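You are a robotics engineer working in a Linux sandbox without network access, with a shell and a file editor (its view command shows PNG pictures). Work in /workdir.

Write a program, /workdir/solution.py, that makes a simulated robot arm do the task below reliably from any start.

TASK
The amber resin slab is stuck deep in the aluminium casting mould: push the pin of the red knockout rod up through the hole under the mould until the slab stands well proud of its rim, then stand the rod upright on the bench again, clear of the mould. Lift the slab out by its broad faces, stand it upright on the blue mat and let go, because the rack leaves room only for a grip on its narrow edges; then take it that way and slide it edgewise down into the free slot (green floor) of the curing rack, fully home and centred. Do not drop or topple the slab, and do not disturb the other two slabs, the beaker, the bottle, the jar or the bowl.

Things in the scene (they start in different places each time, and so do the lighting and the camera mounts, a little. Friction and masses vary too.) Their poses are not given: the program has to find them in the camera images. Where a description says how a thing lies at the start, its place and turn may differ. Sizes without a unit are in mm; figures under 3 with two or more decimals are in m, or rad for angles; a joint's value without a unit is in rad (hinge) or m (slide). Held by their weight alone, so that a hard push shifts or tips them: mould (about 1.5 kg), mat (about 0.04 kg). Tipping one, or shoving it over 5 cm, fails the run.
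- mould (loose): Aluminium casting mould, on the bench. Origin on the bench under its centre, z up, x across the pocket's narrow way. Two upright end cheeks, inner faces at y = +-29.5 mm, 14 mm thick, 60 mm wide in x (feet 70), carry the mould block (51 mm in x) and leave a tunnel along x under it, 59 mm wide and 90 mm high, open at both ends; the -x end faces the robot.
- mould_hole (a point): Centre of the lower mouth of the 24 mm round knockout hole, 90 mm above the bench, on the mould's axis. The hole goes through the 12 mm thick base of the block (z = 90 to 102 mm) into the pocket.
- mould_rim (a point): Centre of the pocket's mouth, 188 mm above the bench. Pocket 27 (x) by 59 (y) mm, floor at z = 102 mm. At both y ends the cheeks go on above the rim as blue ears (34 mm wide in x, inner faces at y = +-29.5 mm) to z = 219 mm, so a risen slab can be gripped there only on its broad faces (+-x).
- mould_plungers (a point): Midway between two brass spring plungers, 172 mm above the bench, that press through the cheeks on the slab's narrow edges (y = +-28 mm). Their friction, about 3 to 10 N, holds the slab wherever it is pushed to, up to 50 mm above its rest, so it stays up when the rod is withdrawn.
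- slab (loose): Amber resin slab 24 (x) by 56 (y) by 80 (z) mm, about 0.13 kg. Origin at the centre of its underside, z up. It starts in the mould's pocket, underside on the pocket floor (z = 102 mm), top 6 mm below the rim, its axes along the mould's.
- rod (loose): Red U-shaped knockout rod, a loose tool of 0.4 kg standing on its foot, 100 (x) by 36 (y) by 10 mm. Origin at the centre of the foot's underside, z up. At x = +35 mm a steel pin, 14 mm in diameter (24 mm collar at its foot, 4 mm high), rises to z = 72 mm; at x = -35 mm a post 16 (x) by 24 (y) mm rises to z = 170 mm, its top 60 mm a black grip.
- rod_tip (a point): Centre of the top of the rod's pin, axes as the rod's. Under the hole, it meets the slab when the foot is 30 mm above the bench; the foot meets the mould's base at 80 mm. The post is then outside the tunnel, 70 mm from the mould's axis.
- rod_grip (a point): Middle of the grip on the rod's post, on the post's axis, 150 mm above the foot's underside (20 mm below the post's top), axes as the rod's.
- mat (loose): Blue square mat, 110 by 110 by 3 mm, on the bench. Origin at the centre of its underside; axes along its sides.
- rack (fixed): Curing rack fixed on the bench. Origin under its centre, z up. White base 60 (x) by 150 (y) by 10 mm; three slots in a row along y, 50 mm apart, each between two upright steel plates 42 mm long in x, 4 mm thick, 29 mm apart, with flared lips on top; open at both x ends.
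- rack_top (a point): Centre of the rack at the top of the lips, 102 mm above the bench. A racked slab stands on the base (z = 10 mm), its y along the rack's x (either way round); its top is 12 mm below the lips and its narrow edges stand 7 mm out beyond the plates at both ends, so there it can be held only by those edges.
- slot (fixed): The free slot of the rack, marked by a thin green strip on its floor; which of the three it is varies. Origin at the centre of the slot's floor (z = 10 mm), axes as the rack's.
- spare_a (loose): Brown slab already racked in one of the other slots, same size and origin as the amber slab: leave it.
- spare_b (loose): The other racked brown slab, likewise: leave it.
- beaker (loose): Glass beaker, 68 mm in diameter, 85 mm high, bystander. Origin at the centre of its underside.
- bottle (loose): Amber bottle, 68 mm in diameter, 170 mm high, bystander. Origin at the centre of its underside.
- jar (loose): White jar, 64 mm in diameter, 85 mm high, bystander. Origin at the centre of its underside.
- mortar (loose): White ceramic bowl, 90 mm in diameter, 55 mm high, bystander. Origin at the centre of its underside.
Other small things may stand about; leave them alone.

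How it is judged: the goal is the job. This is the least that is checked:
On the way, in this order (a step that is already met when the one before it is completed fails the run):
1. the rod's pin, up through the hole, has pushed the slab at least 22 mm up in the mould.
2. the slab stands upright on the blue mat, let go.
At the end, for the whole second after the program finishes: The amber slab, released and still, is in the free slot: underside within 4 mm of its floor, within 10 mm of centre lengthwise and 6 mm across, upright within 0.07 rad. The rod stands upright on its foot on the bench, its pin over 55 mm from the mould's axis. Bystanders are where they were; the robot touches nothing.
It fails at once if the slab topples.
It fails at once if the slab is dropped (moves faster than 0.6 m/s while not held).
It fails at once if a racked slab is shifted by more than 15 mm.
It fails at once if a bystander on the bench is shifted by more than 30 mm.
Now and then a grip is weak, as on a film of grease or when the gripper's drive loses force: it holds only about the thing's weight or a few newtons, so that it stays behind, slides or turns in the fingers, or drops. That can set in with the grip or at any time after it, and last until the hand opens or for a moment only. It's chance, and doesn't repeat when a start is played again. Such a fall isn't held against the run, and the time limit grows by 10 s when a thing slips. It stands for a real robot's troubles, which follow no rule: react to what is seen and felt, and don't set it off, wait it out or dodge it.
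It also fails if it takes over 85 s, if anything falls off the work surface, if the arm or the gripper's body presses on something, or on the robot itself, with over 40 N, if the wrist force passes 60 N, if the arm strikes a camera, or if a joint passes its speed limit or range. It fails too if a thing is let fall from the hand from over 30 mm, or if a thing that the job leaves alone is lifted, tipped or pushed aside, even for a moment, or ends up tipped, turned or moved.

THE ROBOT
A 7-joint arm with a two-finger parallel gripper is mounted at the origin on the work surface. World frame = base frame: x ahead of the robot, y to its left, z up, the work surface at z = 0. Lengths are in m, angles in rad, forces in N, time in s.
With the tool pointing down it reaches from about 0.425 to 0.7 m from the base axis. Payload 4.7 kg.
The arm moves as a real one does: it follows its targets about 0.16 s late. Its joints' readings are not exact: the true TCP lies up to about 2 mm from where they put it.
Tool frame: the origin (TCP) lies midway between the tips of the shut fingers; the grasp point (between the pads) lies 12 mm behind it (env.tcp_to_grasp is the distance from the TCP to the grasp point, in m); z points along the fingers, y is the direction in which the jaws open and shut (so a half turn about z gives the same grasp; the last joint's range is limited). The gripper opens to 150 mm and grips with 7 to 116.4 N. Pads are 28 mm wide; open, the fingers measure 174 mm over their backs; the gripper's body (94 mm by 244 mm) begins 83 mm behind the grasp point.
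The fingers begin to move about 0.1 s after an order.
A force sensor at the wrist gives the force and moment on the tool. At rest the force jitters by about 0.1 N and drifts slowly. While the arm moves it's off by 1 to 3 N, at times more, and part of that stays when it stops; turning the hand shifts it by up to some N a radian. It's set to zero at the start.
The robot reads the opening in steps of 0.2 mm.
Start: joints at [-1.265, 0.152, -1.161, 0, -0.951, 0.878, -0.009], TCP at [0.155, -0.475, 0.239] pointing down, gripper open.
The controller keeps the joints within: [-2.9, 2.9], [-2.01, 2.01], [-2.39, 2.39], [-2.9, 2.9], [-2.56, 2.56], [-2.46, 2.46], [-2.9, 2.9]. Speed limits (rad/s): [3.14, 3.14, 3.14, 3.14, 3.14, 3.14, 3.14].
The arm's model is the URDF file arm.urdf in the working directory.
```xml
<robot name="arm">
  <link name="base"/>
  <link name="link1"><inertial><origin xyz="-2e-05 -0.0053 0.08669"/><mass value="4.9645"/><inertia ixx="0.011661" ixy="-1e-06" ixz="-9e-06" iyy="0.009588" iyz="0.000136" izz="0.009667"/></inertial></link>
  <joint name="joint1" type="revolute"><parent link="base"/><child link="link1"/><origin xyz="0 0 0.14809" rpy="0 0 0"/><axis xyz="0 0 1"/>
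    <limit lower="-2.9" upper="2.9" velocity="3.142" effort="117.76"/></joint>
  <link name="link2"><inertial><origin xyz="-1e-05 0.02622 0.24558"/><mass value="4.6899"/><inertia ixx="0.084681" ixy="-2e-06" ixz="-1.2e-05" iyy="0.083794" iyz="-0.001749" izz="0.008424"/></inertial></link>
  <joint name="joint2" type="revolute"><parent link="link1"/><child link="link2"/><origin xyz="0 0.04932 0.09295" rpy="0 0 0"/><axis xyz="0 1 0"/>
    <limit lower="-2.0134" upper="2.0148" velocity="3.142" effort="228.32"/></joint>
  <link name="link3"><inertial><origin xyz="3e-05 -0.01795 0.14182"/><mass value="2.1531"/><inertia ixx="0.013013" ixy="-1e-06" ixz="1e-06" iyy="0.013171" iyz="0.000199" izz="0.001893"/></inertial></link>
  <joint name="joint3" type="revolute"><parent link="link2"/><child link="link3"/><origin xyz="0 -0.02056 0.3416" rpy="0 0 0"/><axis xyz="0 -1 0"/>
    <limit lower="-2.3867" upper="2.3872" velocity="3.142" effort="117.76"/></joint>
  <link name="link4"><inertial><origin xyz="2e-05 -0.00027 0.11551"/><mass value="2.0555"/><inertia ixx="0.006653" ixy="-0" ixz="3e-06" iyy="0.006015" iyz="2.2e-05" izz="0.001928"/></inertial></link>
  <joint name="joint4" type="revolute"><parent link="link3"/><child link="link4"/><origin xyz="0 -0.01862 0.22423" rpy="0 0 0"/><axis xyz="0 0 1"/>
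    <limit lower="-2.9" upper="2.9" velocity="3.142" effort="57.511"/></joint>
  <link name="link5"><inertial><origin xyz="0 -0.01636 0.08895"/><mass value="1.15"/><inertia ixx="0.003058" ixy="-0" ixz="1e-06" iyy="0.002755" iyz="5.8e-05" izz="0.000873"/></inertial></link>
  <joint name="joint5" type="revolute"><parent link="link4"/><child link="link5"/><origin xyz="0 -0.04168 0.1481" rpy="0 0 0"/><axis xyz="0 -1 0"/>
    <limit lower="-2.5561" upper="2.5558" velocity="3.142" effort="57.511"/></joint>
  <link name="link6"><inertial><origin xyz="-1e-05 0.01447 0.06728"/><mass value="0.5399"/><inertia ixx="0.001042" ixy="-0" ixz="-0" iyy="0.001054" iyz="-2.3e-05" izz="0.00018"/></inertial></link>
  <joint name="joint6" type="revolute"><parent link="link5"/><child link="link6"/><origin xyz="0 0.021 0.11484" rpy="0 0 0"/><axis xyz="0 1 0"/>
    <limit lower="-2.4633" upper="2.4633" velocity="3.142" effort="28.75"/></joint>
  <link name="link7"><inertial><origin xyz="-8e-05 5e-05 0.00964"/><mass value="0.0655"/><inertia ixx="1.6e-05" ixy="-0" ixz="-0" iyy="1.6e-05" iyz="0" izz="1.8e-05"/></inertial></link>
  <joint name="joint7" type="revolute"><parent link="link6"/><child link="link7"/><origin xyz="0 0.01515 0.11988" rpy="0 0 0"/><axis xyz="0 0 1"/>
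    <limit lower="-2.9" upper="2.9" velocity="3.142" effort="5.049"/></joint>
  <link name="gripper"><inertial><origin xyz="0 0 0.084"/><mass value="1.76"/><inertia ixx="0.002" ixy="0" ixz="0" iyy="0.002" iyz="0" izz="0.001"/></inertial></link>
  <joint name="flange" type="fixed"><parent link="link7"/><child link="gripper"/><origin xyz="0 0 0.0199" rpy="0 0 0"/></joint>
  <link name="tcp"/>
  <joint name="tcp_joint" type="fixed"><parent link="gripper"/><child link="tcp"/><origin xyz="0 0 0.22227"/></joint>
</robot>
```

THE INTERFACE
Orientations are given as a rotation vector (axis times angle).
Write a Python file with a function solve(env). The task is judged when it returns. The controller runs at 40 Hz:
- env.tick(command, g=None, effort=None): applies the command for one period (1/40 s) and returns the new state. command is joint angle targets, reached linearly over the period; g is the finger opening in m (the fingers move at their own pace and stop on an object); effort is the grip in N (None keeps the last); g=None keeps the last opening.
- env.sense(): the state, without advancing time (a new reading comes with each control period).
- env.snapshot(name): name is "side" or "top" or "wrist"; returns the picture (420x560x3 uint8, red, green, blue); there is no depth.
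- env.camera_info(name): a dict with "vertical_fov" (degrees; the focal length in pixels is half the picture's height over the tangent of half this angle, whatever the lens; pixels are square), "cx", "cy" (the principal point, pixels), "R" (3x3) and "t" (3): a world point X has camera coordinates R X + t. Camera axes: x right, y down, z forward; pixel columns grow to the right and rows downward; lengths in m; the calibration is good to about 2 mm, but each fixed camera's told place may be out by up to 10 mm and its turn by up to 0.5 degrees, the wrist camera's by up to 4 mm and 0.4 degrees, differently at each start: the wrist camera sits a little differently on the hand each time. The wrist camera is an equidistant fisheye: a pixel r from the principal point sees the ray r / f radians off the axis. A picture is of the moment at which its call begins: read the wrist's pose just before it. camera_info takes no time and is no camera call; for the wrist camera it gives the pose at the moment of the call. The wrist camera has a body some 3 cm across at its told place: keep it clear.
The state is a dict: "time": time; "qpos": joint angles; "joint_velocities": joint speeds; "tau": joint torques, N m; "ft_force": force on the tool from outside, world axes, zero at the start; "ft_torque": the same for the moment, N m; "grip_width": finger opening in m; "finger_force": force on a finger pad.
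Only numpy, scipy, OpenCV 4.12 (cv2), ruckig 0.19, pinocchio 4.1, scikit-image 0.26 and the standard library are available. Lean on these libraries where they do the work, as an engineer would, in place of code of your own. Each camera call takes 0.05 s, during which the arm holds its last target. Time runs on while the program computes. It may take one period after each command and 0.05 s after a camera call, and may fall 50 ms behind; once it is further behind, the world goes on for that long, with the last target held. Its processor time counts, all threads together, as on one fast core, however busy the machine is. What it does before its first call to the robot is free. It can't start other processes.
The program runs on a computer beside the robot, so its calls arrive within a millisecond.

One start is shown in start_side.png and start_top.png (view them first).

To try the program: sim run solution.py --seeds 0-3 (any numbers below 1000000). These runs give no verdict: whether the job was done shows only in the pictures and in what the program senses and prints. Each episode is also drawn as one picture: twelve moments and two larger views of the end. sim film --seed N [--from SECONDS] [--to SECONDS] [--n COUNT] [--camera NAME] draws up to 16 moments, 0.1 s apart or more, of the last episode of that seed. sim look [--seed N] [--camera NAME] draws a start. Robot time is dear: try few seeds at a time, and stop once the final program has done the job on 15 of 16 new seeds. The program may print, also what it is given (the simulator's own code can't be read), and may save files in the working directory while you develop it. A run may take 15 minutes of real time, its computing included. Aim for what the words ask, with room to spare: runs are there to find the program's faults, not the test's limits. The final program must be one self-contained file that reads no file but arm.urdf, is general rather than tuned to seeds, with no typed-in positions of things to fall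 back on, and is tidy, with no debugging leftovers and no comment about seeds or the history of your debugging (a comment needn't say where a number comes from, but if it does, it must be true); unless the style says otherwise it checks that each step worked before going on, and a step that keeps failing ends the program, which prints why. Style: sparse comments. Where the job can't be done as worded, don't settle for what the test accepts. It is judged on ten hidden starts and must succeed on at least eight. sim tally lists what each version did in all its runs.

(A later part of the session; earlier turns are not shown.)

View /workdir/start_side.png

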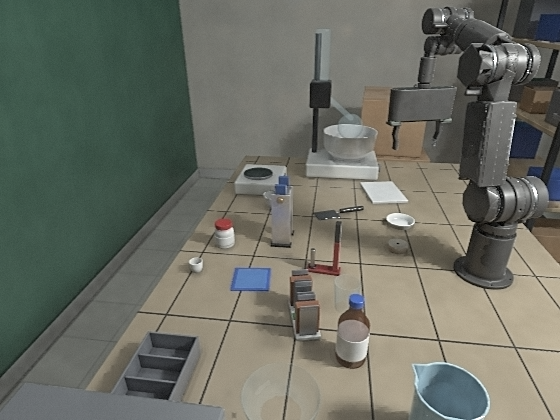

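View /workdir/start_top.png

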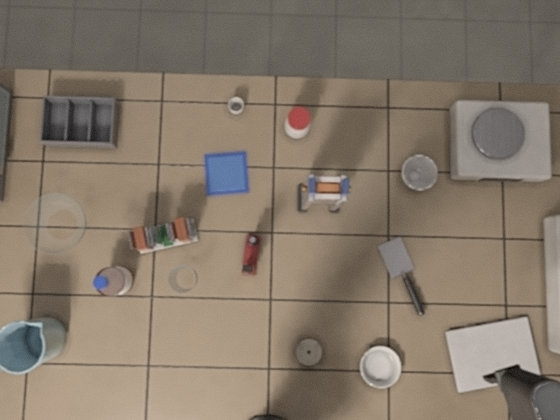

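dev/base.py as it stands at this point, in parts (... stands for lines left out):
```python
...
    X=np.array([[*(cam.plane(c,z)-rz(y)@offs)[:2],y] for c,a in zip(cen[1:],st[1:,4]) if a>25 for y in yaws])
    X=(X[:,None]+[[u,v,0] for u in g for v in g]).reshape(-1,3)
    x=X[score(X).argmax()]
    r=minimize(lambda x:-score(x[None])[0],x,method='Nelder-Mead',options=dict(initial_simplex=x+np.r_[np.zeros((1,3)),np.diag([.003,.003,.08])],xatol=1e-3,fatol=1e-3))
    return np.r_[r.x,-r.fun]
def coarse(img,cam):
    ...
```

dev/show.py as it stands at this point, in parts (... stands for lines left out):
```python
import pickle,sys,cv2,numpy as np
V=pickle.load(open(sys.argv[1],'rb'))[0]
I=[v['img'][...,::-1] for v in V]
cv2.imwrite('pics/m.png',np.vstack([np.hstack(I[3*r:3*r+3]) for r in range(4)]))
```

```bash
cd /workdir; cat > solution.py <<'E'
"""Knock the slab out of the mould, regrip it on the mat and slide it into the rack.

The top camera gives rough places; the wrist camera refines them by fitting box models.
A hand pose is (x, y, z, yaw, pitch): tool down, wrist camera ahead along yaw, jaws across it.
"""
import itertools

import cv2
import numpy as np
import pinocchio as pin
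from scipy.ndimage import distance_transform_edt, map_coordinates
from scipy.optimize import least_squares, minimize

DT = 1 / 40
QUARTER = np.pi / 2
TRIES = 4
BODY_ABOVE_TCP = 0.0945
CAMERA_AHEAD = 0.081
CLEAR_ROWS = 188  # below this row the hand fills the wrist picture
SHOULDER_Z, ARM_LENGTH, HAND_LENGTH = 0.241, 0.819, 0.362

SLAB_HEIGHT, SLAB_THICK, SLAB_WIDE = 0.080, 0.024, 0.056
POCKET_FLOOR, RIM, EARS, MAT_TOP, SLOT_FLOOR, LIPS = 0.102, 0.188, 0.219, 0.003, 0.010, 0.102
PIN_X, POST_X, POST_WIDE, ROD_TCP_Z = 0.035, -0.035, 0.024, 0.138
PIN_MEETS_SLAB, PUSH, ENOUGH_RISE = 0.030, 0.040, 0.028
TUNNEL_HEIGHT, CARRY_HEIGHT = 0.010, 0.016  # of the rod's foot
ROD_EFFORT, SLAB_EFFORT = 110, 45


class Failure(Exception):
    """The job cannot go on."""


class Retry(Exception):
    """A step went wrong in a way that a fresh look and grip may mend."""


# ---------------------------------------------------------------- geometry

def frame(x=0.0, y=0.0, z=0.0, yaw=0.0, pitch=0.0):
    T = np.eye(4)
    T[:3, :3] = pin.rpy.rpyToMatrix(0.0, float(pitch), float(yaw))
    T[:3, 3] = x, y, z
    return T


def pose_of(T):
    _, pitch, yaw = pin.rpy.matrixToRpy(T[:3, :3])
    return np.r_[T[:3, 3], yaw, pitch]


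def apply(T, points):
    return np.asarray(points, float) @ T[:3, :3].T + T[:3, 3]


def local(T, points):
    return (np.asarray(points, float) - T[:3, 3]) @ T[:3, :3]


def at_height(pose, z):
    return np.r_[pose[:2], z, pose[3:]]


def wrap(angle, period=2 * np.pi):
    return (angle + period / 2) % period - period / 2


def between(poses, n=12):
    return np.vstack([np.linspace(a, b, n) for a, b in zip(poses, poses[1:])])


def reach_height(pose):
    return SHOULDER_Z - HAND_LENGTH + np.sqrt(max(ARM_LENGTH**2 - pose[0]**2 - pose[1]**2, 0))


def within_reach(pose):
    limit = np.sqrt(ARM_LENGTH**2 - (pose[2] + HAND_LENGTH - SHOULDER_Z)**2)
    return np.r_[pose[:2] * min(1, limit / np.hypot(*pose[:2])), pose[2:]]


# ---------------------------------------------------------------- models

# An ink weighs R, G and B so that a part is brighter than what lies around it.
RED, AMBER, BLUE, GREEN = (1, -1, 0), (1, -0.5, -0.5), (-1, 0, 1), (-0.5, 1, -0.5)
DARK, WHITE, NO_INK = (-0.33, -0.33, -0.33), (-0.4, 0.2, 0.6), (0, 0, 0)


def box(x, y, z0, z1, size_x, size_y, ink=NO_INK):
    """Sizes in mm -> row of centre, half sizes (m) and ink."""
    return np.r_[np.array([x, y, (z0 + z1) / 2, size_x / 2, size_y / 2, (z1 - z0) / 2]) / 1000, ink]


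SLAB = np.array([box(0, 0, 0, 80, 24, 56, AMBER)])
MAT = np.array([box(0, 0, 0, 3, 110, 110, BLUE)])
BOTTLE = np.array([box(0, 0, 0, 145, 68, 68), box(0, 0, 145, 170, 34, 34)])
ROD = np.array([box(0, 0, 0, 10, 100, 36, RED), box(-35, 0, 10, 110, 16, 24, RED),
                box(-35, 0, 110, 170, 16, 24, DARK), box(35, 0, 10, 72, 14, 14),
                box(35, 0, 10, 14, 24, 24)])
MOULD = np.array([box(0, 0, 90, 188, 51, 59, BLUE)] + [part for s in (-1, 1) for part in (
    box(0, s * 36.5, 188, 219, 34, 14, BLUE), box(0, s * 36.5, 0, 188, 60, 14, BLUE),
    box(0, s * 49, 164, 180, 16, 12), box(0, s * 40, 0, 8, 70, 21))])


def rack_model(free):
    parts = [box(0, 0, 0, 10, 60, 150, WHITE)]
    for slot in (-1, 0, 1):
        y = 50 * slot
        for s in (-1, 1):
            parts += [box(0, y + s * 16.5, 10, 92, 42, 4), box(0, y + s * 20, 92, 102, 42, 8)]
        parts.append(box(0, y, 10, 11, 54, 22, GREEN) if slot == free
                     else box(0, y, 10, 90, 56, 24, AMBER))
    return np.array(parts)


def ray_hits(model, eye, points, pad):
    """Per ray and box: where the ray enters the padded box (1 = at its point), or inf."""
    d = (points - eye)[:, None]
    d = np.where(np.abs(d) < 1e-9, 1e-9, d)
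    a, b = ((model[:, :3] + s * (model[:, 3:6] + pad) - eye) / d for s in (-1, 1))
    near, far = np.minimum(a, b).max(-1), np.maximum(a, b).min(-1)
    return np.where(near < far, near, np.inf)


def outline(model, eye):
    """Visible silhouette samples of the inked boxes: rows of point, tangent, outward, ink."""
    rows, axes = [], np.eye(3)
    for index, part in enumerate(model):
        centre, half, ink = part[:3], part[3:6], part[6:]
        for k, s, t in itertools.product(range(3), (-1, 1), (-1, 1)):
            u, v = s * axes[(k + 1) % 3], t * axes[(k + 2) % 3]
            middle = centre + (u + v) * half
            if not ink.any() or ((eye - middle) @ u > 0) == ((eye - middle) @ v > 0):
                continue
            count = int(2 * half[k] / (0.008 if k == 2 else 0.002)) + 1
            rows += [np.r_[middle + along * axes[k], axes[k], u + v, ink, index]
                     for along in np.linspace(-half[k], half[k], count)[1:-1]]
    rows = np.array(rows)
    hits = ray_hits(model, eye, rows[:, :3], 0.0007)
    hits[np.arange(len(rows)), rows[:, 12].astype(int)] = np.inf
    return rows[hits.min(1) > 1, :12]


def columns(model, T):
    """Points that cover the tops of a model's boxes."""
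    grid = np.array([(u, v, 1) for u in np.linspace(-1, 1, 5) for v in np.linspace(-1, 1, 5)])
    return apply(T, np.vstack([part[:3] + grid * part[3:6] for part in model]))


def hand_clearance(poses, obstacles, opening, hang=0.0):
    """Least gap between obstacle tops and the hand, with a load hanging `hang` below the TCP."""
    parts = [(0.047, 0.122, BODY_ABOVE_TCP), (0.02, opening / 2 + 0.016, 0.0)]
    if hang:
        parts.append((0.03, 0.03, -hang))
    poses = np.atleast_2d(poses)
    d = obstacles - poses[:, None, :3]
    c, s = np.cos(poses[:, 3:4]), np.sin(poses[:, 3:4])
    x, y = np.abs(c * d[..., 0] + s * d[..., 1]), np.abs(c * d[..., 1] - s * d[..., 0])
    return min(np.maximum(np.maximum(x - half_x, y - half_y), bottom - d[..., 2]).min()
               for half_x, half_y, bottom in parts)


# ---------------------------------------------------------------- vision

def ramp(value, zero, one):
    return np.clip((value - zero) / (one - zero), 0, 1)


def patch(x, y, z, size_x, size_y):
    steps = np.linspace(-0.4, 0.4, 5)
    return np.array([(x + u * size_x, y + v * size_y, z) for u in steps for v in steps]) / 1000


def ring(x, y, z, size_x, size_y):
    steps = np.arange(-3, 4)
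    return np.array([(x + u * size_x / 6, y + v * size_y / 6, z)
                     for u in steps for v in steps if max(abs(u), abs(v)) == 3]) / 1000


class View:
    """A picture and the camera that took it."""

    def __init__(self, env, name, shift=np.zeros(3)):
        info = env.camera_info(name)
        self.image = env.snapshot(name).astype(np.float32)
        self.smooth = cv2.GaussianBlur(self.image, (0, 0), 0.8)
        self.fisheye = name == "wrist"
        self.rows = CLEAR_ROWS if self.fisheye else len(self.image)
        self.focal = len(self.image) / 2 / np.tan(np.radians(info["vertical_fov"]) / 2)
        self.centre = np.array([info["cx"], info["cy"]])
        self.R = np.array(info["R"])
        self.eye = -self.R.T @ np.array(info["t"]) + shift

    def project(self, points):
        X = (points - self.eye) @ self.R.T
        if not self.fisheye:
            return self.centre + self.focal * X[..., :2] / X[..., 2:]
        r = np.linalg.norm(X[..., :2], axis=-1, keepdims=True) + 1e-12
        return self.centre + self.focal * np.arctan2(r, X[..., 2:]) * X[..., :2] / r

    def on_plane(self, pixel, z):
        d = (pixel - self.centre) / self.focal
        r = np.linalg.norm(d)
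        ray = (np.r_[d * np.sinc(r / np.pi), np.cos(r)] if self.fisheye else np.r_[d, 1]) @ self.R
        return self.eye + ray * (z - self.eye[2]) / ray[2]

    def sample(self, picture, points):
        uv = self.project(points)
        return map_coordinates(picture, [uv[..., 1], uv[..., 0]], order=1)

    def chroma(self):
        log = np.log(self.smooth + 4)
        return log[..., 0] - log[..., 1], log[..., 1] - log[..., 2]

    def colours(self):
        a, b = self.chroma()
        yellowness = b / np.maximum(a, 0.1)
        return {"blue": ramp(b, -0.02, -0.2) * ramp(a, 0.2, 0.1),
                "red": ramp(a, 0.25, 0.45) * ramp(yellowness, 0.4, 0.25),
                "amber": ramp(a, 0.2, 0.32) * ramp(yellowness, 0.25, 0.4),
                "green": ramp(a, 0, -0.12) * ramp(b, 0.02, 0.1)}

    def match(self, colours, template, yaws):
        """Best (frame, score) of a template of (colour, weight, points), tried at every blob
        of its first colour."""
        def score(X):
            c, s, total = np.cos(X[:, 2:]), np.sin(X[:, 2:]), 0
            for colour, weight, P in template:
                world = np.stack([X[:, :1] + c * P[:, 0] - s * P[:, 1],
                                  X[:, 1:2] + s * P[:, 0] + c * P[:, 1], 0 * c + P[:, 2]], -1)
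                total = total + weight * self.sample(colours[colour], world).mean(1)
            return total

        colour, anchor = template[0][0], template[0][2].mean(0)
        _, _, stats, centres = cv2.connectedComponentsWithStats(np.uint8(colours[colour] > 0.5))
        starts = [np.r_[(self.on_plane(c, anchor[2]) - apply(frame(yaw=yaw), anchor))[:2], yaw]
                  for c in centres[1:][stats[1:, cv2.CC_STAT_AREA] > 25] for yaw in yaws]
        if not starts:
            return np.eye(4), 0.0
        steps = np.linspace(-0.01, 0.01, 5)
        X = (np.array(starts)[:, None] + [(u, v, 0) for u in steps for v in steps]).reshape(-1, 3)
        simplex = X[score(X).argmax()] + np.r_[np.zeros((1, 3)), np.diag([0.003, 0.003, 0.08])]
        best = minimize(lambda x: -score(x[None])[0], simplex[0], method="Nelder-Mead",
                        options={"initial_simplex": simplex, "xatol": 1e-3, "fatol": 1e-3})
        return frame(*best.x[:2], 0, best.x[2]), -best.fun

    def edges(self, model, T):
        """Outline samples that lie in the picture: model points, pixels, normals, inks."""
        rows = outline(model, local(T, self.eye))
        uv, along, out = (self.project(apply(T, rows[:, :3] + 1e-3 * d))
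                          for d in (0, rows[:, 3:6], rows[:, 6:9]))
        normal = (along - uv)[:, ::-1] * (1, -1)
        length = np.linalg.norm(normal, axis=1)
        normal *= (np.sign(((out - uv) * normal).sum(1)) / (length + 1e-12))[:, None]
        keep = (uv > 4).all(1) & (uv < (self.image.shape[1] - 4, self.rows)).all(1) & (length > 0.1)
        return rows[keep, :3], uv[keep], normal[keep], rows[keep, 9:]

    def ink(self, pixels, inks):
        pixels = pixels.astype(np.float32)
        colour = cv2.remap(self.smooth, pixels[..., 0], pixels[..., 1], cv2.INTER_LINEAR,
                           borderMode=cv2.BORDER_REPLICATE)
        return np.einsum("ijk,ik->ij", colour, inks)

    def search(self, model, guesses, span):
        """The guess and level shift, up to `span`, that lay the outline on the best edges."""
        steps = np.arange(-span, span + 1e-6, 0.0015)
        shifts = np.array([(u, v, 0) for u in steps for v in steps])
        best, best_score = guesses[0], -np.inf
        for T in guesses:
            points, _, normal, inks = (a[::2] for a in self.edges(model, T))
            if len(points) < 10:
                continue
            uv, step = self.project(apply(T, points)[:, None] + shifts), 1.5 * normal[:, None]
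            contrast = self.ink(uv - step, inks) - self.ink(uv + step, inks)
            score = np.tanh(contrast / 25).mean(0)
            if score.max() > best_score:
                best, best_score = frame(*shifts[score.argmax()]) @ T, score.max()
        return best

    def fit(self, model, T, sigma=(0.01, 0.01, 0.002, 0.1)):
        """Refine x, y, z and yaw; returns the frame and the share of the outline that was found."""
        def moved(x):
            return T @ frame(*(x * sigma))

        x = np.zeros(4)
        for reach in (4, 2.5, 2.5):
            points, uv, normal, inks = self.edges(model, moved(x))
            if len(points) < 20:
                return T, 0.0
            offsets = np.arange(-reach - 0.5, reach + 0.6, 0.25)
            profile = self.ink(uv[:, None] + offsets[:, None] * normal[:, None], inks)
            slope, offsets = profile[:, :-4] - profile[:, 4:], offsets[2:-2]
            peak, where = slope.max(1), offsets[slope.argmax(1)]
            mass = np.maximum(slope - 0.7 * peak[:, None], 0) * (abs(offsets - where[:, None]) < 1.6)
            edge = uv + normal * (mass @ offsets / (mass.sum(1) + 1e-9))[:, None]
            weight = np.minimum(peak / 10, 1) * (peak > 3) * (abs(where) < reach)

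            def miss(x):
                return ((self.project(apply(moved(x), points)) - edge) * normal).sum(1)

            x = least_squares(lambda x: np.r_[weight * miss(x), x], x, loss="soft_l1",
                              f_scale=0.4, xtol=1e-3, ftol=1e-3).x
        return moved(x), np.mean((abs(miss(x)) < 1.2) & (weight > 0))

    def locate(self, model, guess, span=0.027, turns=(-0.16, -0.08, 0, 0.08, 0.16), **options):
        start = self.search(model, [guess @ frame(yaw=turn) for turn in turns], span)
        return self.fit(model, start, **options)


def rough_places(top):
    """Frames of the things in the top picture, and which slot is free."""
    colours, yaws = top.colours(), np.arange(-1.5, 1.55, 0.15)
    found = {
        "mat": top.match(colours, [("blue", 1, patch(0, 0, 3, 125, 125)),
                                   ("blue", -1, ring(0, 0, 3, 120, 120))], yaws[5:-5]),
        "mould": top.match(colours, [("amber", 0.5, patch(0, 0, 182, 24, 56)),
                                     ("amber", -0.5, ring(0, 0, 182, 32, 64)),
                                     ("blue", 0.25, patch(0, 36.5, 219, 34, 14)),
                                     ("blue", 0.25, patch(0, -36.5, 219, 34, 14))], yaws),
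        "rod": top.match(colours, [("red", 0.5, patch(0, 0, 10, 50, 36)),
                                   ("red", 0.5, ring(0, 0, 10, 92, 30)),
                                   ("red", -1.5, ring(0, 0, 10, 112, 48)),
                                   ("red", -0.3, patch(35, 0, 10, 14, 14))], yaws),
        "bottle": top.match(colours, [("blue", 1, patch(0, 0, 170, 26, 26)),
                                      ("blue", -2, ring(0, 0, 170, 50, 50))], [0])}
    racks = {}
    for free in (-1, 0, 1):
        template = [part for y in (-50, 0, 50) if y != 50 * free for part in (
            ("amber", 0.35, patch(0, y, 90, 56, 24)), ("amber", -0.25, ring(0, y, 90, 64, 32)))]
        racks[free] = top.match(colours, template + [("green", 0.3, patch(0, 50 * free, 10, 56, 20))], yaws)
    free = max(racks, key=lambda slot: racks[slot][1])
    found["rack"] = racks[free]
    for name, (_, score) in found.items():
        if score < 0.3:
            raise Failure(f"the {name} is not to be seen in the top picture")
    return {name: T for name, (T, _) in found.items()}, free


class BenchMap:
    """Distance from a point on the bench to the nearest thing that is not bare bench."""
    CELL = 0.0025
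    CORNER = np.array([0.15, -0.6])

    def __init__(self, top, ignored):
        a, b = (cv2.GaussianBlur(c, (0, 0), 1.0) for c in top.chroma())
        solid = np.hypot(a - np.median(a), b - np.median(b)) > 0.07
        # Glass only pales the bench's colour a little.
        warmth = np.uint8(np.clip((a + b) * 500, 0, 255))
        pale = np.uint8(cv2.medianBlur(warmth, 71).astype(int) - warmth > 12)
        occupied = solid | cv2.morphologyEx(pale, cv2.MORPH_OPEN, np.ones((5, 5)))
        cells = np.stack(np.mgrid[:280, :480], -1) * self.CELL + self.CORNER
        points = np.c_[cells.reshape(-1, 2), np.zeros(cells[..., 0].size)]
        taken = top.sample(np.float32(occupied), points) > 0.5
        for model, T in ignored:
            hits = ray_hits(model, local(T, top.eye), local(T, points[taken]), 0.014)
            taken[taken] = np.isinf(hits).all(1)
        self.distance = distance_transform_edt(~taken.reshape(cells.shape[:2]), self.CELL)
        self.shift = np.zeros(2)

    def room(self, points):
        index = (points[:, :2] - self.shift - self.CORNER) / self.CELL
        return map_coordinates(self.distance, index.T, order=1).min()


# ---------------------------------------------------------------- arm

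class Arm:
    TOOL = np.diag([-1.0, 1.0, -1.0, 1.0])  # hand pose frame -> tool frame
    MAX_JOINT_SPEED = 2.5

    def __init__(self, env):
        self.env = env
        self.model = pin.buildModelFromUrdf("arm.urdf")
        self.data = self.model.createData()
        self.tcp = self.model.getFrameId("tcp")
        self.state = env.sense()
        self.forces = [np.array(self.state["ft_force"])]
        self.q = np.array(self.state["qpos"])
        self.pose = np.r_[pose_of(self.hand())[:4], 0]
        self.opening, self.effort = self.state["grip_width"], SLAB_EFFORT
        self.camera_offset = np.zeros(3)

    def forward(self, q):
        pin.framesForwardKinematics(self.model, self.data, np.asarray(q))
        return self.data.oMf[self.tcp].homogeneous @ self.TOOL

    def hand(self):
        return self.forward(self.state["qpos"])

    def inverse(self, pose, q):
        goal = frame(*pose)
        for _ in range(30):
            T = self.forward(q)
            error = np.r_[goal[:3, 3] - T[:3, 3], pin.log3(goal[:3, :3] @ T[:3, :3].T)]
            if abs(error).max() < 1e-5:
                if (abs(q) < self.model.upperPositionLimit - 0.03).all():
                    return q
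                break
            J = pin.computeFrameJacobian(self.model, self.data, q, self.tcp, pin.LOCAL_WORLD_ALIGNED)
            q = q + J.T @ np.linalg.solve(J @ J.T + 1e-7 * np.eye(6), error)
        raise Failure(f"the pose {np.round(pose, 3)} is out of reach")

    def tick(self, trim=0.0):
        self.state = self.env.tick(self.q + trim, self.opening, self.effort)
        self.forces.append(np.array(self.state["ft_force"]))

    def force(self, ticks=2):
        return np.mean(self.forces[-ticks:], axis=0)

    def wait(self, seconds):
        for _ in range(round(seconds / DT)):
            self.tick()

    def follow(self, poses, stop=None):
        """Stream poses, slowed if a joint needs it; returns True if `stop` ended the motion."""
        joints = np.array(list(itertools.accumulate(poses, lambda q, p: self.inverse(p, q), initial=self.q)))
        stretch = max(1, abs(np.diff(joints, axis=0)).max() / DT / self.MAX_JOINT_SPEED)
        path = np.c_[joints, np.vstack([self.pose, poses])]
        for at in np.linspace(0, len(poses), int(len(poses) * stretch) + 1)[1:]:
            i = min(int(at), len(poses) - 1)
            self.q, self.pose = np.split(path[i] + (at - i) * (path[i + 1] - path[i]), [7])
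            self.tick()
            if stop and stop():
                return True
        return False

    def move(self, *goals, speed=0.55, accel=1.8, stop=None):
        """Minimum-jerk legs through the goals, overlapping a little at the corners."""
        legs, end, last = [], 0.0, 0.0
        for delta in np.diff([self.pose, *goals], axis=0):
            length = max(np.linalg.norm(delta[:3]), abs(delta[3]) * 0.2, abs(delta[4]) * 0.3)
            if length > 1e-5:
                duration = max(1.875 * length / speed, np.sqrt(5.8 * length / accel), 0.15)
                start = end - 0.3 * min(duration, last)
                legs.append((start, duration, delta))
                end, last = start + duration, duration
        if not legs:
            return False
        times = np.arange(1, np.ceil(end / DT) + 1) * DT
        poses = self.pose
        for start, duration, delta in legs:
            u = np.clip((times - start) / duration, 0, 1)
            poses = poses + np.outer(u**3 * (10 - 15 * u + 6 * u * u), delta)
        return self.follow(poses, stop)

    def settle(self, tolerance=0.0005, timeout=1.5):
        """Wait for the hand to arrive, leaning on the base joint, which tends to stick."""
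        goal = frame(*self.pose)[:3, 3]
        self.wait(0.2)
        for _ in range(round(timeout / DT)):
            if (np.linalg.norm(self.hand()[:3, 3] - goal) < tolerance
                    and abs(np.array(self.state["joint_velocities"])).max() < 0.025):
                break
            self.tick(np.eye(7)[0] * np.clip(self.q[0] - self.state["qpos"][0], -0.006, 0.006))

    def feel(self, z, speed, limit, zero):
        """Move straight up or down to z; stop where it is if the way resists with over `limit`."""
        sign = np.sign(z - self.pose[2])
        steps = int(abs(z - self.pose[2]) / speed / DT) + 2
        poses = np.linspace(self.pose, at_height(self.pose, z), steps)[1:]
        if self.follow(poses, lambda: sign * (zero[2] - self.force()[2]) > limit):
            self.halt()
            return True
        return False

    def halt(self):
        """Draw the target back to the height the lagging hand has reached."""
        self.follow([at_height(self.pose, self.hand()[2, 3])])

    def fingers(self, opening, effort=SLAB_EFFORT):
        self.opening, self.effort = opening, effort
        self.wait(0.2)
        widths = []
        while len(widths) < 4 or (np.ptp(widths[-4:]) > 0.0003 and len(widths) < 100):
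            self.tick()
            widths.append(self.state["grip_width"])

    def holds(self, width):
        return abs(self.state["grip_width"] - width) < 0.004

    def look(self):
        self.state = self.env.sense()
        return View(self.env, "wrist", self.hand()[:3, :3] @ self.camera_offset)


# ---------------------------------------------------------------- the job

class Job:
    def __init__(self, env):
        self.arm = Arm(env)
        top = View(env, "top")
        self.at, self.free = rough_places(top)
        self.models = {"mould": MOULD, "rod": ROD, "mat": MAT, "bottle": BOTTLE,
                       "rack": rack_model(self.free)}
        self.bench = BenchMap(top, [(self.models[n], self.at[n]) for n in ("mould", "rod", "mat")])
        self.rod_in_hand = None
        self.slab = None

    def run(self):
        self.survey()
        self.attempt("knock the slab up", self.knock_out)
        self.attempt("stand the rod on the bench", self.park_rod)
        self.attempt("stand the slab on the mat", self.slab_to_mat)
        self.attempt("rack the slab", self.slab_to_rack)

    def attempt(self, what, step):
        for _ in range(TRIES):
            try:
                return step()
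            except Retry as trouble:
                print(f"{self.arm.state['time']:.1f} s, trying to {what}: {trouble}")
        raise Failure(f"could not {what} in {TRIES} tries")

    # ---- getting about and looking

    def obstacles(self, **moved):
        at = {**self.at, **moved}
        points = [columns(self.models[name], at[name]) for name in ("mould", "rod", "rack", "bottle")]
        return np.vstack(points + ([] if self.slab is None else [columns(SLAB, self.slab)]))

    def safe_height(self, poses, hang=0.0):
        obstacles, opening = self.obstacles(), max(self.arm.opening, SLAB_WIDE)
        for z in np.arange(0.12 + hang, 0.32, 0.005):
            if hand_clearance([at_height(p, z) for p in poses], obstacles, opening, hang) > 0.012:
                break
        return z

    def travel(self, goal, hang=0.0, **options):
        """Go up, over and down to the goal."""
        start = self.arm.pose
        z = self.safe_height(between([start, goal], 25), hang)
        goals = []
        if start[2] < z:
            goals += [at_height(start, max(start[2], min(z, reach_height(start))))]
            goals += [within_reach(at_height(start, z))]
        if goal[2] < z:
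            goals += [within_reach(at_height(goal, z))]
            goals += [at_height(goal, max(goal[2], min(z, reach_height(goal))))]
        return self.arm.move(*goals, goal, **options)

    def look_at(self, T, yaw, z):
        """Bring the wrist camera over a frame's origin and take a picture."""
        pose = pose_of(frame(*T[:2, 3], z, yaw) @ frame(-CAMERA_AHEAD))
        pose[2:4] = max(z, self.safe_height([pose])), yaw
        self.travel(within_reach(pose))
        self.arm.settle(tolerance=0.01)
        return self.arm.look()

    def measure(self, name, z, turn=0.0, at=np.eye(4)):
        for _ in range(2):
            view = self.look_at(self.at[name] @ at, pose_of(self.at[name])[3] + turn, z)
            T, share = view.locate(self.models[name], self.at[name])
            if share > 0.5:
                self.at[name] = frame(*T[:2, 3], 0, pose_of(T)[3])
                return view
            z += 0.02
        raise Failure(f"the {name} is not to be made out in the wrist picture")

    def side_turn(self):
        """The quarter turn that views the mould from its side nearer to the robot."""
        return QUARTER * np.sign(self.at["mould"][:2, 1] @ self.at["mould"][:2, 3])

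    def survey(self):
        rough = dict(self.at)
        self.arm.opening = 0.07
        # The mould seen at two hand yaws shows how far the camera is from its told place.
        sightings = []
        for turn in (self.side_turn(), 0.0):
            self.measure("mould", 0.25, turn)
            sightings.append((self.at["mould"][:2, 3], self.arm.hand()[:2, :2]))
        (p, A), (q, B) = sightings
        offset = np.linalg.solve(A - B, q - p)
        if np.linalg.norm(offset) > 0.012:
            raise Failure("the two views of the mould disagree")
        self.arm.camera_offset = np.r_[offset, 0]
        self.at["mould"] = frame(*(B @ offset)) @ self.at["mould"]
        shift = (self.at["mould"] - rough["mould"])[:2, 3]
        for name in ("rack", "mat", "rod"):
            self.at[name] = frame(*shift) @ rough[name]
        self.measure("mat", 0.25)
        self.measure("rack", 0.2, at=frame(y=0.035 * self.free))
        self.bench.shift = (self.at["mat"] - rough["mat"])[:2, 3]
        self.at["bottle"] = frame(*(self.at["rack"] - rough["rack"])[:2, 3]) @ rough["bottle"]
        self.slot = self.at["rack"] @ frame(0, 0.05 * self.free, SLOT_FLOOR, QUARTER)
        self.rod_home = self.at["rod"]

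    # ---- the rod

    def rod_now(self):
        return self.arm.hand() @ self.rod_in_hand

    def hand_for_rod(self, rod):
        return pose_of(rod @ np.linalg.inv(self.rod_in_hand))

    def rod_before_mould(self, x, y=0.0, z=0.0, dip=0.0):
        """The rod's frame with the foot of its pin at (x, y, z) in the mould's frame."""
        return self.at["mould"] @ frame(x, y, z, 0, dip) @ frame(-PIN_X)

    def rod_in_tunnel(self, rod):
        x, y, _ = local(self.at["mould"], apply(rod, (PIN_X, 0, 0)))
        return -0.047 < x < 0.04 and abs(y) < 0.03

    def rod_room(self, poses):
        """Gaps that the rod's foot leaves to unknown things and to the mould."""
        foot = np.vstack([columns(ROD[:1], frame(*pose)) for pose in poses])
        to_mould = (abs(local(self.at["mould"], foot)[:, :2]) - (0.035, 0.056)).max(1).min()
        return self.bench.room(foot), to_mould

    def take_rod(self):
        self.arm.opening = 0.06
        self.measure("rod", 0.21, at=frame(-0.005))
        grip = self.at["rod"] @ frame(POST_X, 0, ROD_TCP_Z)
        self.travel(at_height(pose_of(grip), 0.185))
        self.arm.move(pose_of(grip), speed=0.2)
        self.arm.settle()
        self.unloaded = self.arm.force(3)
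        self.arm.fingers(0, ROD_EFFORT)
        self.rod_in_hand = np.linalg.inv(grip) @ self.at["rod"]
        if not self.arm.holds(POST_WIDE):
            self.drop_tool("the fingers missed the rod")
        self.arm.move(at_height(self.arm.pose, ROD_TCP_Z + TUNNEL_HEIGHT), speed=0.06)
        self.arm.wait(0.3)
        self.loaded = self.arm.force(3)
        if self.unloaded[2] - self.loaded[2] < 2.5:
            self.drop_tool("the rod stayed behind")

    def rod_lost(self):
        return self.arm.force(5)[2] - self.loaded[2] > 2.8 or not self.arm.holds(POST_WIDE)

    def check_rod(self):
        """See that the rod still sits in the hand as it was taken, and note exactly how."""
        view, expected = self.arm.look(), self.rod_now()
        seen, share = view.locate(ROD, expected, 0.012, (0,), sigma=(0.005, 0.003, 0.0005, 0.01))
        if share < 0.6 or np.linalg.norm((seen - expected)[:2, 3]) > 0.004:
            self.drop_tool("the rod has moved in the fingers")
        self.rod_in_hand = np.linalg.inv(self.arm.hand()) @ seen

    def set_rod_down(self):
        arm = self.arm
        arm.wait(0.15)
        arm.move(np.r_[arm.pose[:4], 0], speed=0.1)
        if arm.pose[2] > ROD_TCP_Z + 0.004:
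            arm.feel(ROD_TCP_Z + 0.004, 0.04, 5, self.unloaded)
        arm.feel(ROD_TCP_Z - 0.004, 0.012, 1, self.unloaded)
        arm.wait(0.15)
        self.at["rod"] = frame(*at_height(pose_of(self.rod_now()), 0)[:4])
        self.rod_in_hand = None
        arm.fingers(0.06)
        arm.move(at_height(arm.pose, 0.19), speed=0.3)

    def drop_tool(self, why):
        self.set_rod_down()
        raise Retry(why)

    def tunnel_dip(self):
        """Nose-down tilt that lifts the rod's heel over anything lying before the tunnel."""
        return 0.25 if self.rod_room([pose_of(self.rod_before_mould(-0.05))])[0] < 0.01 else 0.0

    def tunnel_way(self):
        """Rod frames from the tunnel's mouth to under the hole."""
        dip = self.tunnel_dip()
        lean, z = 0.072 * np.sin(dip), TUNNEL_HEIGHT + 0.01 * dip
        way = [self.rod_before_mould(-0.05 - lean, 0, z, dip)]
        if dip:
            way += [self.rod_before_mould(-0.022 - lean, 0, z, dip)]
        return way + [self.rod_before_mould(0, 0, TUNNEL_HEIGHT)]

    def move_rod(self, frames, speed):
        if self.arm.move(*map(self.hand_for_rod, frames), speed=speed, accel=0.7, stop=self.rod_lost):
            self.drop_tool("the rod slipped or met something")

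    def carry_rod(self, goal):
        """Carry the rod round the mould: low over bare bench, else high over what lies there."""
        start = self.rod_now()
        if self.rod_in_tunnel(start):
            way = self.tunnel_way()[-2::-1]
            self.move_rod(way, 0.12)
            start = way[-1]
        ends = [np.r_[pose_of(T)[:4], 0] for T in (start, goal)]
        corners = [pose_of(self.rod_before_mould(x, y)) for x in (-0.07, -0.11) for y in (-0.09, 0.09)]
        beside = [pose_of(self.rod_before_mould(local(self.at["mould"], end[:3])[0] + PIN_X, y))
                  for end in ends for y in (-0.1, 0.1)]
        routes = [[]] + [[c] for c in corners] + [
            pair for c in corners for b in beside for pair in ([b, c], [c, b])]
        options = []
        for via in routes:
            path = [ends[0], *via, ends[1]]
            to_things, to_mould = self.rod_room(between(path)[1:-1])
            if to_mould > min(0.012, self.rod_room(ends)[1] - 0.002) - 0.002 * (not via):
                length = np.linalg.norm(np.diff(path, axis=0)[:, :2], axis=1).sum()
                options.append((to_things < 0.015, length + 0.05 * len(via), path))
        if not options:
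            raise Failure("there is no way round the mould for the rod")
        crowded, _, path = min(options, key=lambda option: option[:2])
        z = 0.115 if crowded else CARRY_HEIGHT
        self.move_rod([frame(*at_height(pose, z)) for pose in path] + [goal], 0.25)

    def slab_in_mould(self, view):
        """The slab's frame if it is in the mould, judged by the size of its top; else None."""
        mould, share = view.locate(MOULD, self.at["mould"], 0.012, (-0.05, 0, 0.05),
                                   sigma=(0.01, 0.01, 0.004, 0.1))
        if share < 0.4:
            raise Failure("the mould is no longer where it was")
        self.at["mould"] = frame(*mould[:2, 3], 0, pose_of(mould)[3])
        guesses = [mould @ frame(z=POCKET_FLOOR + rise) for rise in np.arange(0, 0.061, 0.005)]
        slab, share = view.fit(SLAB, view.search(SLAB, guesses, 0.0015), (0.002, 0.002, 0.01, 0.03))
        return frame(z=-mould[2, 3]) @ slab if share > 0.5 else None

    def knock_out(self):
        arm = self.arm
        self.take_rod()
        way = self.tunnel_way()
        self.carry_rod(way[0])
        arm.settle(0.0015)
        self.check_rod()
        self.move_rod(way[1:], 0.1)
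        arm.settle(0.0015)
        self.slab_in_mould(arm.look())
        self.move_rod(way[-1:] if False else [self.rod_before_mould(0, 0, TUNNEL_HEIGHT)], 0.1)
        arm.settle()
        zero, base = arm.force(3), arm.pose[2] - TUNNEL_HEIGHT
        if arm.feel(base + PIN_MEETS_SLAB - 0.003, 0.02, 4, zero):
            self.drop_tool("the pin missed the hole")
        arm.feel(base + PIN_MEETS_SLAB + PUSH, 0.03, 14, zero)
        arm.wait(0.3)
        slab = self.slab_in_mould(arm.look())
        arm.feel(base + TUNNEL_HEIGHT, 0.07, 7, zero)
        arm.wait(0.2)
        if slab is None or slab[2, 3] - POCKET_FLOOR < ENOUGH_RISE:
            self.drop_tool("the slab did not rise far enough")
        if arm.pose[2] > base + TUNNEL_HEIGHT + 0.002 or self.rod_lost():
            self.set_rod_down()

    def parking_place(self):
        """Bare bench off the mat, where the rod leaves the hand room to work on the mat."""
        def rating(rod):
            off_mat = (abs(local(self.at["mat"], columns(ROD[:1], rod))[:, :2]).max(1) - 0.055).min()
            room = min(off_mat, *self.rod_room([pose_of(rod)]))
            if room < 0.012 and rod is not self.rod_home:
                return -1.0
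            return min(self.mat_plan(self.obstacles(rod=rod))[0], 0.015)

        places = [self.rod_before_mould(x, y) for y in (0, -0.06, 0.06) for x in (-0.08, -0.12)]
        return max([rod for rod in places if np.hypot(*rod[:2, 3]) > 0.34] + [self.rod_home], key=rating)

    def park_rod(self):
        place = self.parking_place()
        if self.rod_in_hand is None:
            self.take_rod()
        self.carry_rod(frame(z=TUNNEL_HEIGHT) @ place)
        self.arm.settle(0.003)
        self.set_rod_down()
        self.measure("rod", 0.21, at=frame(-0.005))
        if np.linalg.norm((self.at["rod"] - place)[:2, 3]) > 0.012:
            raise Retry("the rod is not where it was meant to stand")

    # ---- the slab

    def mat_plan(self, obstacles):
        """(clearance, slab frame on the mat) that leaves most room for both grips."""
        z = MAT_TOP + SLAB_HEIGHT - 0.025
        obstacles = obstacles[np.linalg.norm(obstacles[:, :2] - self.at["mat"][:2, 3], axis=1) < 0.2]
        obstacles = np.vstack([obstacles, np.zeros(3)])
        best = (-np.inf,)
        for x, y, yaw in itertools.product((0, -0.018, 0.018), (0, -0.018, 0.018), np.arange(-6, 6) * np.pi / 12):
            spot = apply(self.at["mat"], (x, y, MAT_TOP))
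            grips = [np.r_[spot[:2], z, yaw + turn, 0] for turn in (0, QUARTER)]
            gap = hand_clearance(grips, obstacles, 0.08)
            merit = min(gap, 0.03) - 0.2 * np.hypot(x, y) - 0.002 * abs(yaw)
            if merit > best[0]:
                best = (merit, gap, frame(*spot, yaw))
        return best[1:]

    def grip_yaw(self, yaw, place):
        """Of the two equal grips, the one nearest to the hand's yaw within the wrist's range."""
        bearing = np.arctan2(place[1, 3], place[0, 3])
        yaws = [y for y in yaw + np.pi * np.arange(-2, 3) if abs(y - bearing) < 2.5]
        return min(yaws, key=lambda y: abs(y - self.arm.pose[3]))

    def take_slab(self, slab, width, depth):
        """Grip the slab across `width`, the fingertips `depth` below its top."""
        arm = self.arm
        yaw = self.grip_yaw(pose_of(slab)[3] + (QUARTER if width == SLAB_THICK else 0), slab)
        grip = np.r_[slab[:2, 3], slab[2, 3] + SLAB_HEIGHT - depth, yaw, 0]
        arm.opening = width + 0.024
        self.slab = None
        if hand_clearance(grip, self.obstacles(), 0) < -0.02:
            raise Failure("there is no room for the hand at the slab")
        self.slab = slab
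        self.travel(at_height(grip, grip[2] + depth + 0.015))
        arm.settle(0.003)
        arm.move(grip, speed=0.15)
        arm.settle()
        arm.fingers(0, SLAB_EFFORT)
        if not arm.holds(width):
            self.let_go(width, "the fingers missed the slab")
        self.slab = None

    def let_go(self, width, trouble=None):
        self.arm.fingers(width + 0.024)
        self.arm.move(at_height(self.arm.pose, min(self.arm.pose[2] + 0.04, reach_height(self.arm.pose))), speed=0.3)
        if trouble:
            raise Retry(trouble)

    def lower_slab(self, z, speed):
        """Lower the slab until it stands; returns how far above z the hand stopped."""
        arm = self.arm
        zero = arm.force(3)
        if not arm.feel(z + 0.005, speed, 5, zero):
            arm.feel(z - 0.004, 0.012, 2.5, zero)
        arm.wait(0.15)
        return arm.pose[2] - z

    def see_slab(self, expected):
        """The slab's frame if it stands upright about where expected, else None."""
        self.slab = expected
        view = self.look_at(expected, self.grip_yaw(pose_of(expected)[3], expected), 0.14)
        slab, share = view.locate(SLAB, expected, sigma=(0.01, 0.01, 0.001, 0.1))
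        self.slab = frame(*slab[:2, 3], expected[2, 3], pose_of(slab)[3]) if share > 0.7 else None
        return self.slab

    def slab_to_mat(self):
        arm = self.arm
        _, spot = self.mat_plan(self.obstacles())
        arm.opening = 0.05
        mould = self.at["mould"]
        slab = self.slab_in_mould(self.look_at(mould, pose_of(mould)[3] + self.side_turn(), 0.25))
        if slab is None:
            raise Failure("the slab is not in the mould")
        depth = min(slab[2, 3] + SLAB_HEIGHT - RIM - 0.008, 0.028)
        self.take_slab(slab, SLAB_THICK, depth)

        def lost():
            return not arm.holds(SLAB_THICK)

        clear = at_height(arm.pose, RIM + SLAB_HEIGHT + 0.002)
        if arm.move(clear, within_reach(at_height(clear, EARS + SLAB_HEIGHT + 0.012)), speed=0.15, stop=lost):
            self.let_go(SLAB_THICK, "the slab stayed in the mould")
        z = MAT_TOP + SLAB_HEIGHT - depth
        above = np.r_[spot[:2, 3], z + depth + 0.004, self.grip_yaw(pose_of(spot)[3] + QUARTER, spot), 0]
        if self.travel(above, SLAB_HEIGHT, speed=0.4, stop=lost):
            self.let_go(SLAB_THICK, "the slab fell")
        arm.settle(0.003)
        self.lower_slab(z, 0.04)
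        self.let_go(SLAB_THICK)
        if self.see_slab(spot) is None:
            raise Failure("the slab is not standing on the mat")

    def slab_to_rack(self):
        arm = self.arm
        seat = np.r_[self.slot[:2, 3], SLOT_FLOOR + SLAB_HEIGHT, pose_of(self.slot)[3], 0]
        # A shallower grip keeps the gripper's body above a bottle beside the rack.
        bottle = columns(BOTTLE, self.at["bottle"])
        depth = next((d for d in (0.025, 0.02, 0.015, 0.012)
                      if hand_clearance(seat - (0, 0, d, 0, 0), bottle, 0.08) > 0.012), 0.009)
        self.take_slab(self.slab, SLAB_WIDE, depth)

        def lost():
            return not arm.holds(SLAB_WIDE)

        seat[2:4] = seat[2] - depth, self.grip_yaw(seat[3], self.slot)
        if self.travel(at_height(seat, LIPS + SLAB_HEIGHT + 0.013), SLAB_HEIGHT, speed=0.4, stop=lost):
            self.let_go(SLAB_WIDE, "the slab fell")
        arm.settle()
        short = self.lower_slab(seat[2], 0.04)
        print("short", short, depth)
        self.let_go(SLAB_WIDE)
        if self.see_slab(self.slot) is None:
            raise Failure("the slab is not in the slot")
        print(pose_of(np.linalg.inv(self.slot) @ self.slab))


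def solve(env):
    cv2.setNumThreads(1)
    try:
        Job(env).run()
        print("done: the slab is in the rack")
    except Failure as why:
        print(f"stopped: {why}")
E
cat > dev/wrap.py <<'E'

import pickle,glob,functools
_solve=solve
class _Env:
    def __init__(s,e): s.e=e;s.L=[];s.V=[];s.ev=[]
    def sense(s): return s.e.sense()
    def camera_info(s,n): s.i=s.e.camera_info(n);return s.i
    def snapshot(s,n):
        st=s.e.sense();im=s.e.snapshot(n);s.V.append((st['time'],n,s.i,im,st));return im
    def tick(s,q,g=None,e=None):
        st=s.e.tick(q,g,e);s.L.append((np.array(q),g,e,st));return st
def solve(env):
    np.set_printoptions(precision=1,suppress=True,linewidth=200)
    E=_Env(env);out=[]
    def fmt(r):
        if isinstance(r,np.ndarray) and r.shape==(4,4): return str(pose_of(r)*[1e3,1e3,1e3,57.3,57.3])
        if isinstance(r,tuple): return ' '.join(map(fmt,r))
        if isinstance(r,(float,np.floating)): return '%.3f'%r
        return str(r) if isinstance(r,(bool,str,np.bool_)) else ''
    def hook(c,n):
        f=getattr(c,n)
        def g(s,*a,**k):
            t=env.sense()['time'];i=len(E.L);r=None
            try:
                r=f(s,*a,**k);return r
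            finally:
                x=''
                if c is Arm and len(E.L)>i:
                    F=np.array([l[3]['ft_force'] for l in E.L[i:]]);x='F %s..%s end %s w %.1f ff %.0f z %.1f err %s'%(F.min(0),F.max(0),F[-1],s.state['grip_width']*1e3,s.state['finger_force'],s.hand()[2,3]*1e3,(s.hand()[:3,3]-s.pose[:3])*1e3)
                out.append('%5.2f +%.2f %s %s -> %s %s'%(t,env.sense()['time']-t,n,'' if n=='fit' else fmt(a),fmt(r),x))
        setattr(c,n,g)
    for c,ns in ((View,['fit']),(Arm,['feel','settle','fingers','move']),(Job,[n for n in 'survey knock_out park_rod slab_to_mat slab_to_rack take_rod carry_rod check_rod slab_in_mould parking_place mat_plan_ take_slab see_slab lower_slab tunnel_dip'.split() if hasattr(Job,n)])):
        for n in ns:hook(c,n)
    try:_solve(E)
    finally:
        k=len(glob.glob('data/r*.pk'));print('log',k)
        open('data/r%d.txt'%k,'w').write('\n'.join(out)+'\n');pickle.dump((E.L,E.V),open('data/r%d.pk'%k,'wb'))
E
cat > dev/run.sh <<'E'
cd /workdir; cat solution.py dev/wrap.py $2 > dev/try.py; sim run dev/try.py --seeds $1
E
cat > dev/t5.py <<'E'
import sys;sys.path.insert(0,'.')
from solution import *
import time
info={'vertical_fov': 45.3755, 'cx': 269.03, 'cy': 207.6, 'R': np.array([[-0.0198, -0.9998, -0.0065],[-0.9878,  0.0206, -0.1547],[ 0.1548,  0.0034, -0.9879]]), 't': np.array([0.0359, 0.608 , 1.1985])}
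class Env:
    def __init__(s,k):s.k=k
    def camera_info(s,n):return info
    def snapshot(s,n):return cv2.imread(f'data/top_{s.k}.png')[...,::-1]
    def sense(s):return dict(ft_force=np.zeros(3),qpos=np.array([-1.265, 0.152, -1.161, 0, -0.951, 0.878, -0.009]),grip_width=.15)
if __name__=='__main__':
  O=[]
  for k in range(1,31):
    J=Job(Env(k));J.rod_home=J.at['rod'];t=time.time();p=J.parking_place()
    g,s=J.mat_plan(J.obstacles(rod=p))
    print(k,J.tunnel_dip(),p is J.rod_home,local(J.at['mould'],p[:3,3]).round(3),round(g,3),pose_of(np.linalg.inv(J.at['mat'])@s).round(3),round(time.time()-t,2))
    im=cv2.cvtColor(np.uint8(np.clip(J.bench.distance*8000,0,160)+60*(J.bench.distance>0)),cv2.COLOR_GRAY2BGR)
    for n,col in(('mould',(255,0,0)),('rod',(0,0,255)),('mat',(255,255,0))):
        for q in columns(J.models[n],J.at[n]):im[tuple(((q[:2]-J.bench.CORNER)/.0025).astype(int))]=col
    O.append(im[::-1,::-1][30:250,50:410])
  cv2.imwrite('pics/m.png',np.vstack([np.hstack(O[5*r:5*r+5]) for r in range(6)]))
E
python dev/t5.py
```

View /workdir/pics/m.png

```text
1 0.0 False [-0.115  0.     0.   ] 0.565 [ 0.     0.     0.003  0.041 -0.   ] 0.13
2 0.0 False [-0.115 -0.     0.   ] 0.035 [-0.     0.     0.003 -0.299  0.   ] 0.18
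3 0.0 False [-0.115 -0.     0.   ] 0.05 [ 0.    -0.     0.003 -0.243  0.   ] 0.17
4 0.0 False [-0.115 -0.     0.   ] 0.48 [-0.     0.     0.003  0.144 -0.   ] 0.13
5 0.0 False [-0.115  0.     0.   ] 0.035 [-0.018  0.018  0.003 -0.752  0.   ] 0.16
6 0.0 False [-0.115  0.     0.   ] 0.028 [ 0.018  0.018  0.003  0.389 -0.   ] 0.14
Traceback (most recent call last):
  File "/workdir/dev/t5.py", line 18, in <module>
    for q in columns(J.models[n],J.at[n]):im[tuple(((q[:2]-J.bench.CORNER)/.0025).astype(int))]=col
                                          ~~^^^^^^^^^^^^^^^^^^^^^^^^^^^^^^^^^^^^^^^^^^^^^^^^^^^
IndexError: index 284 is out of bounds for axis 0 with size 280
```

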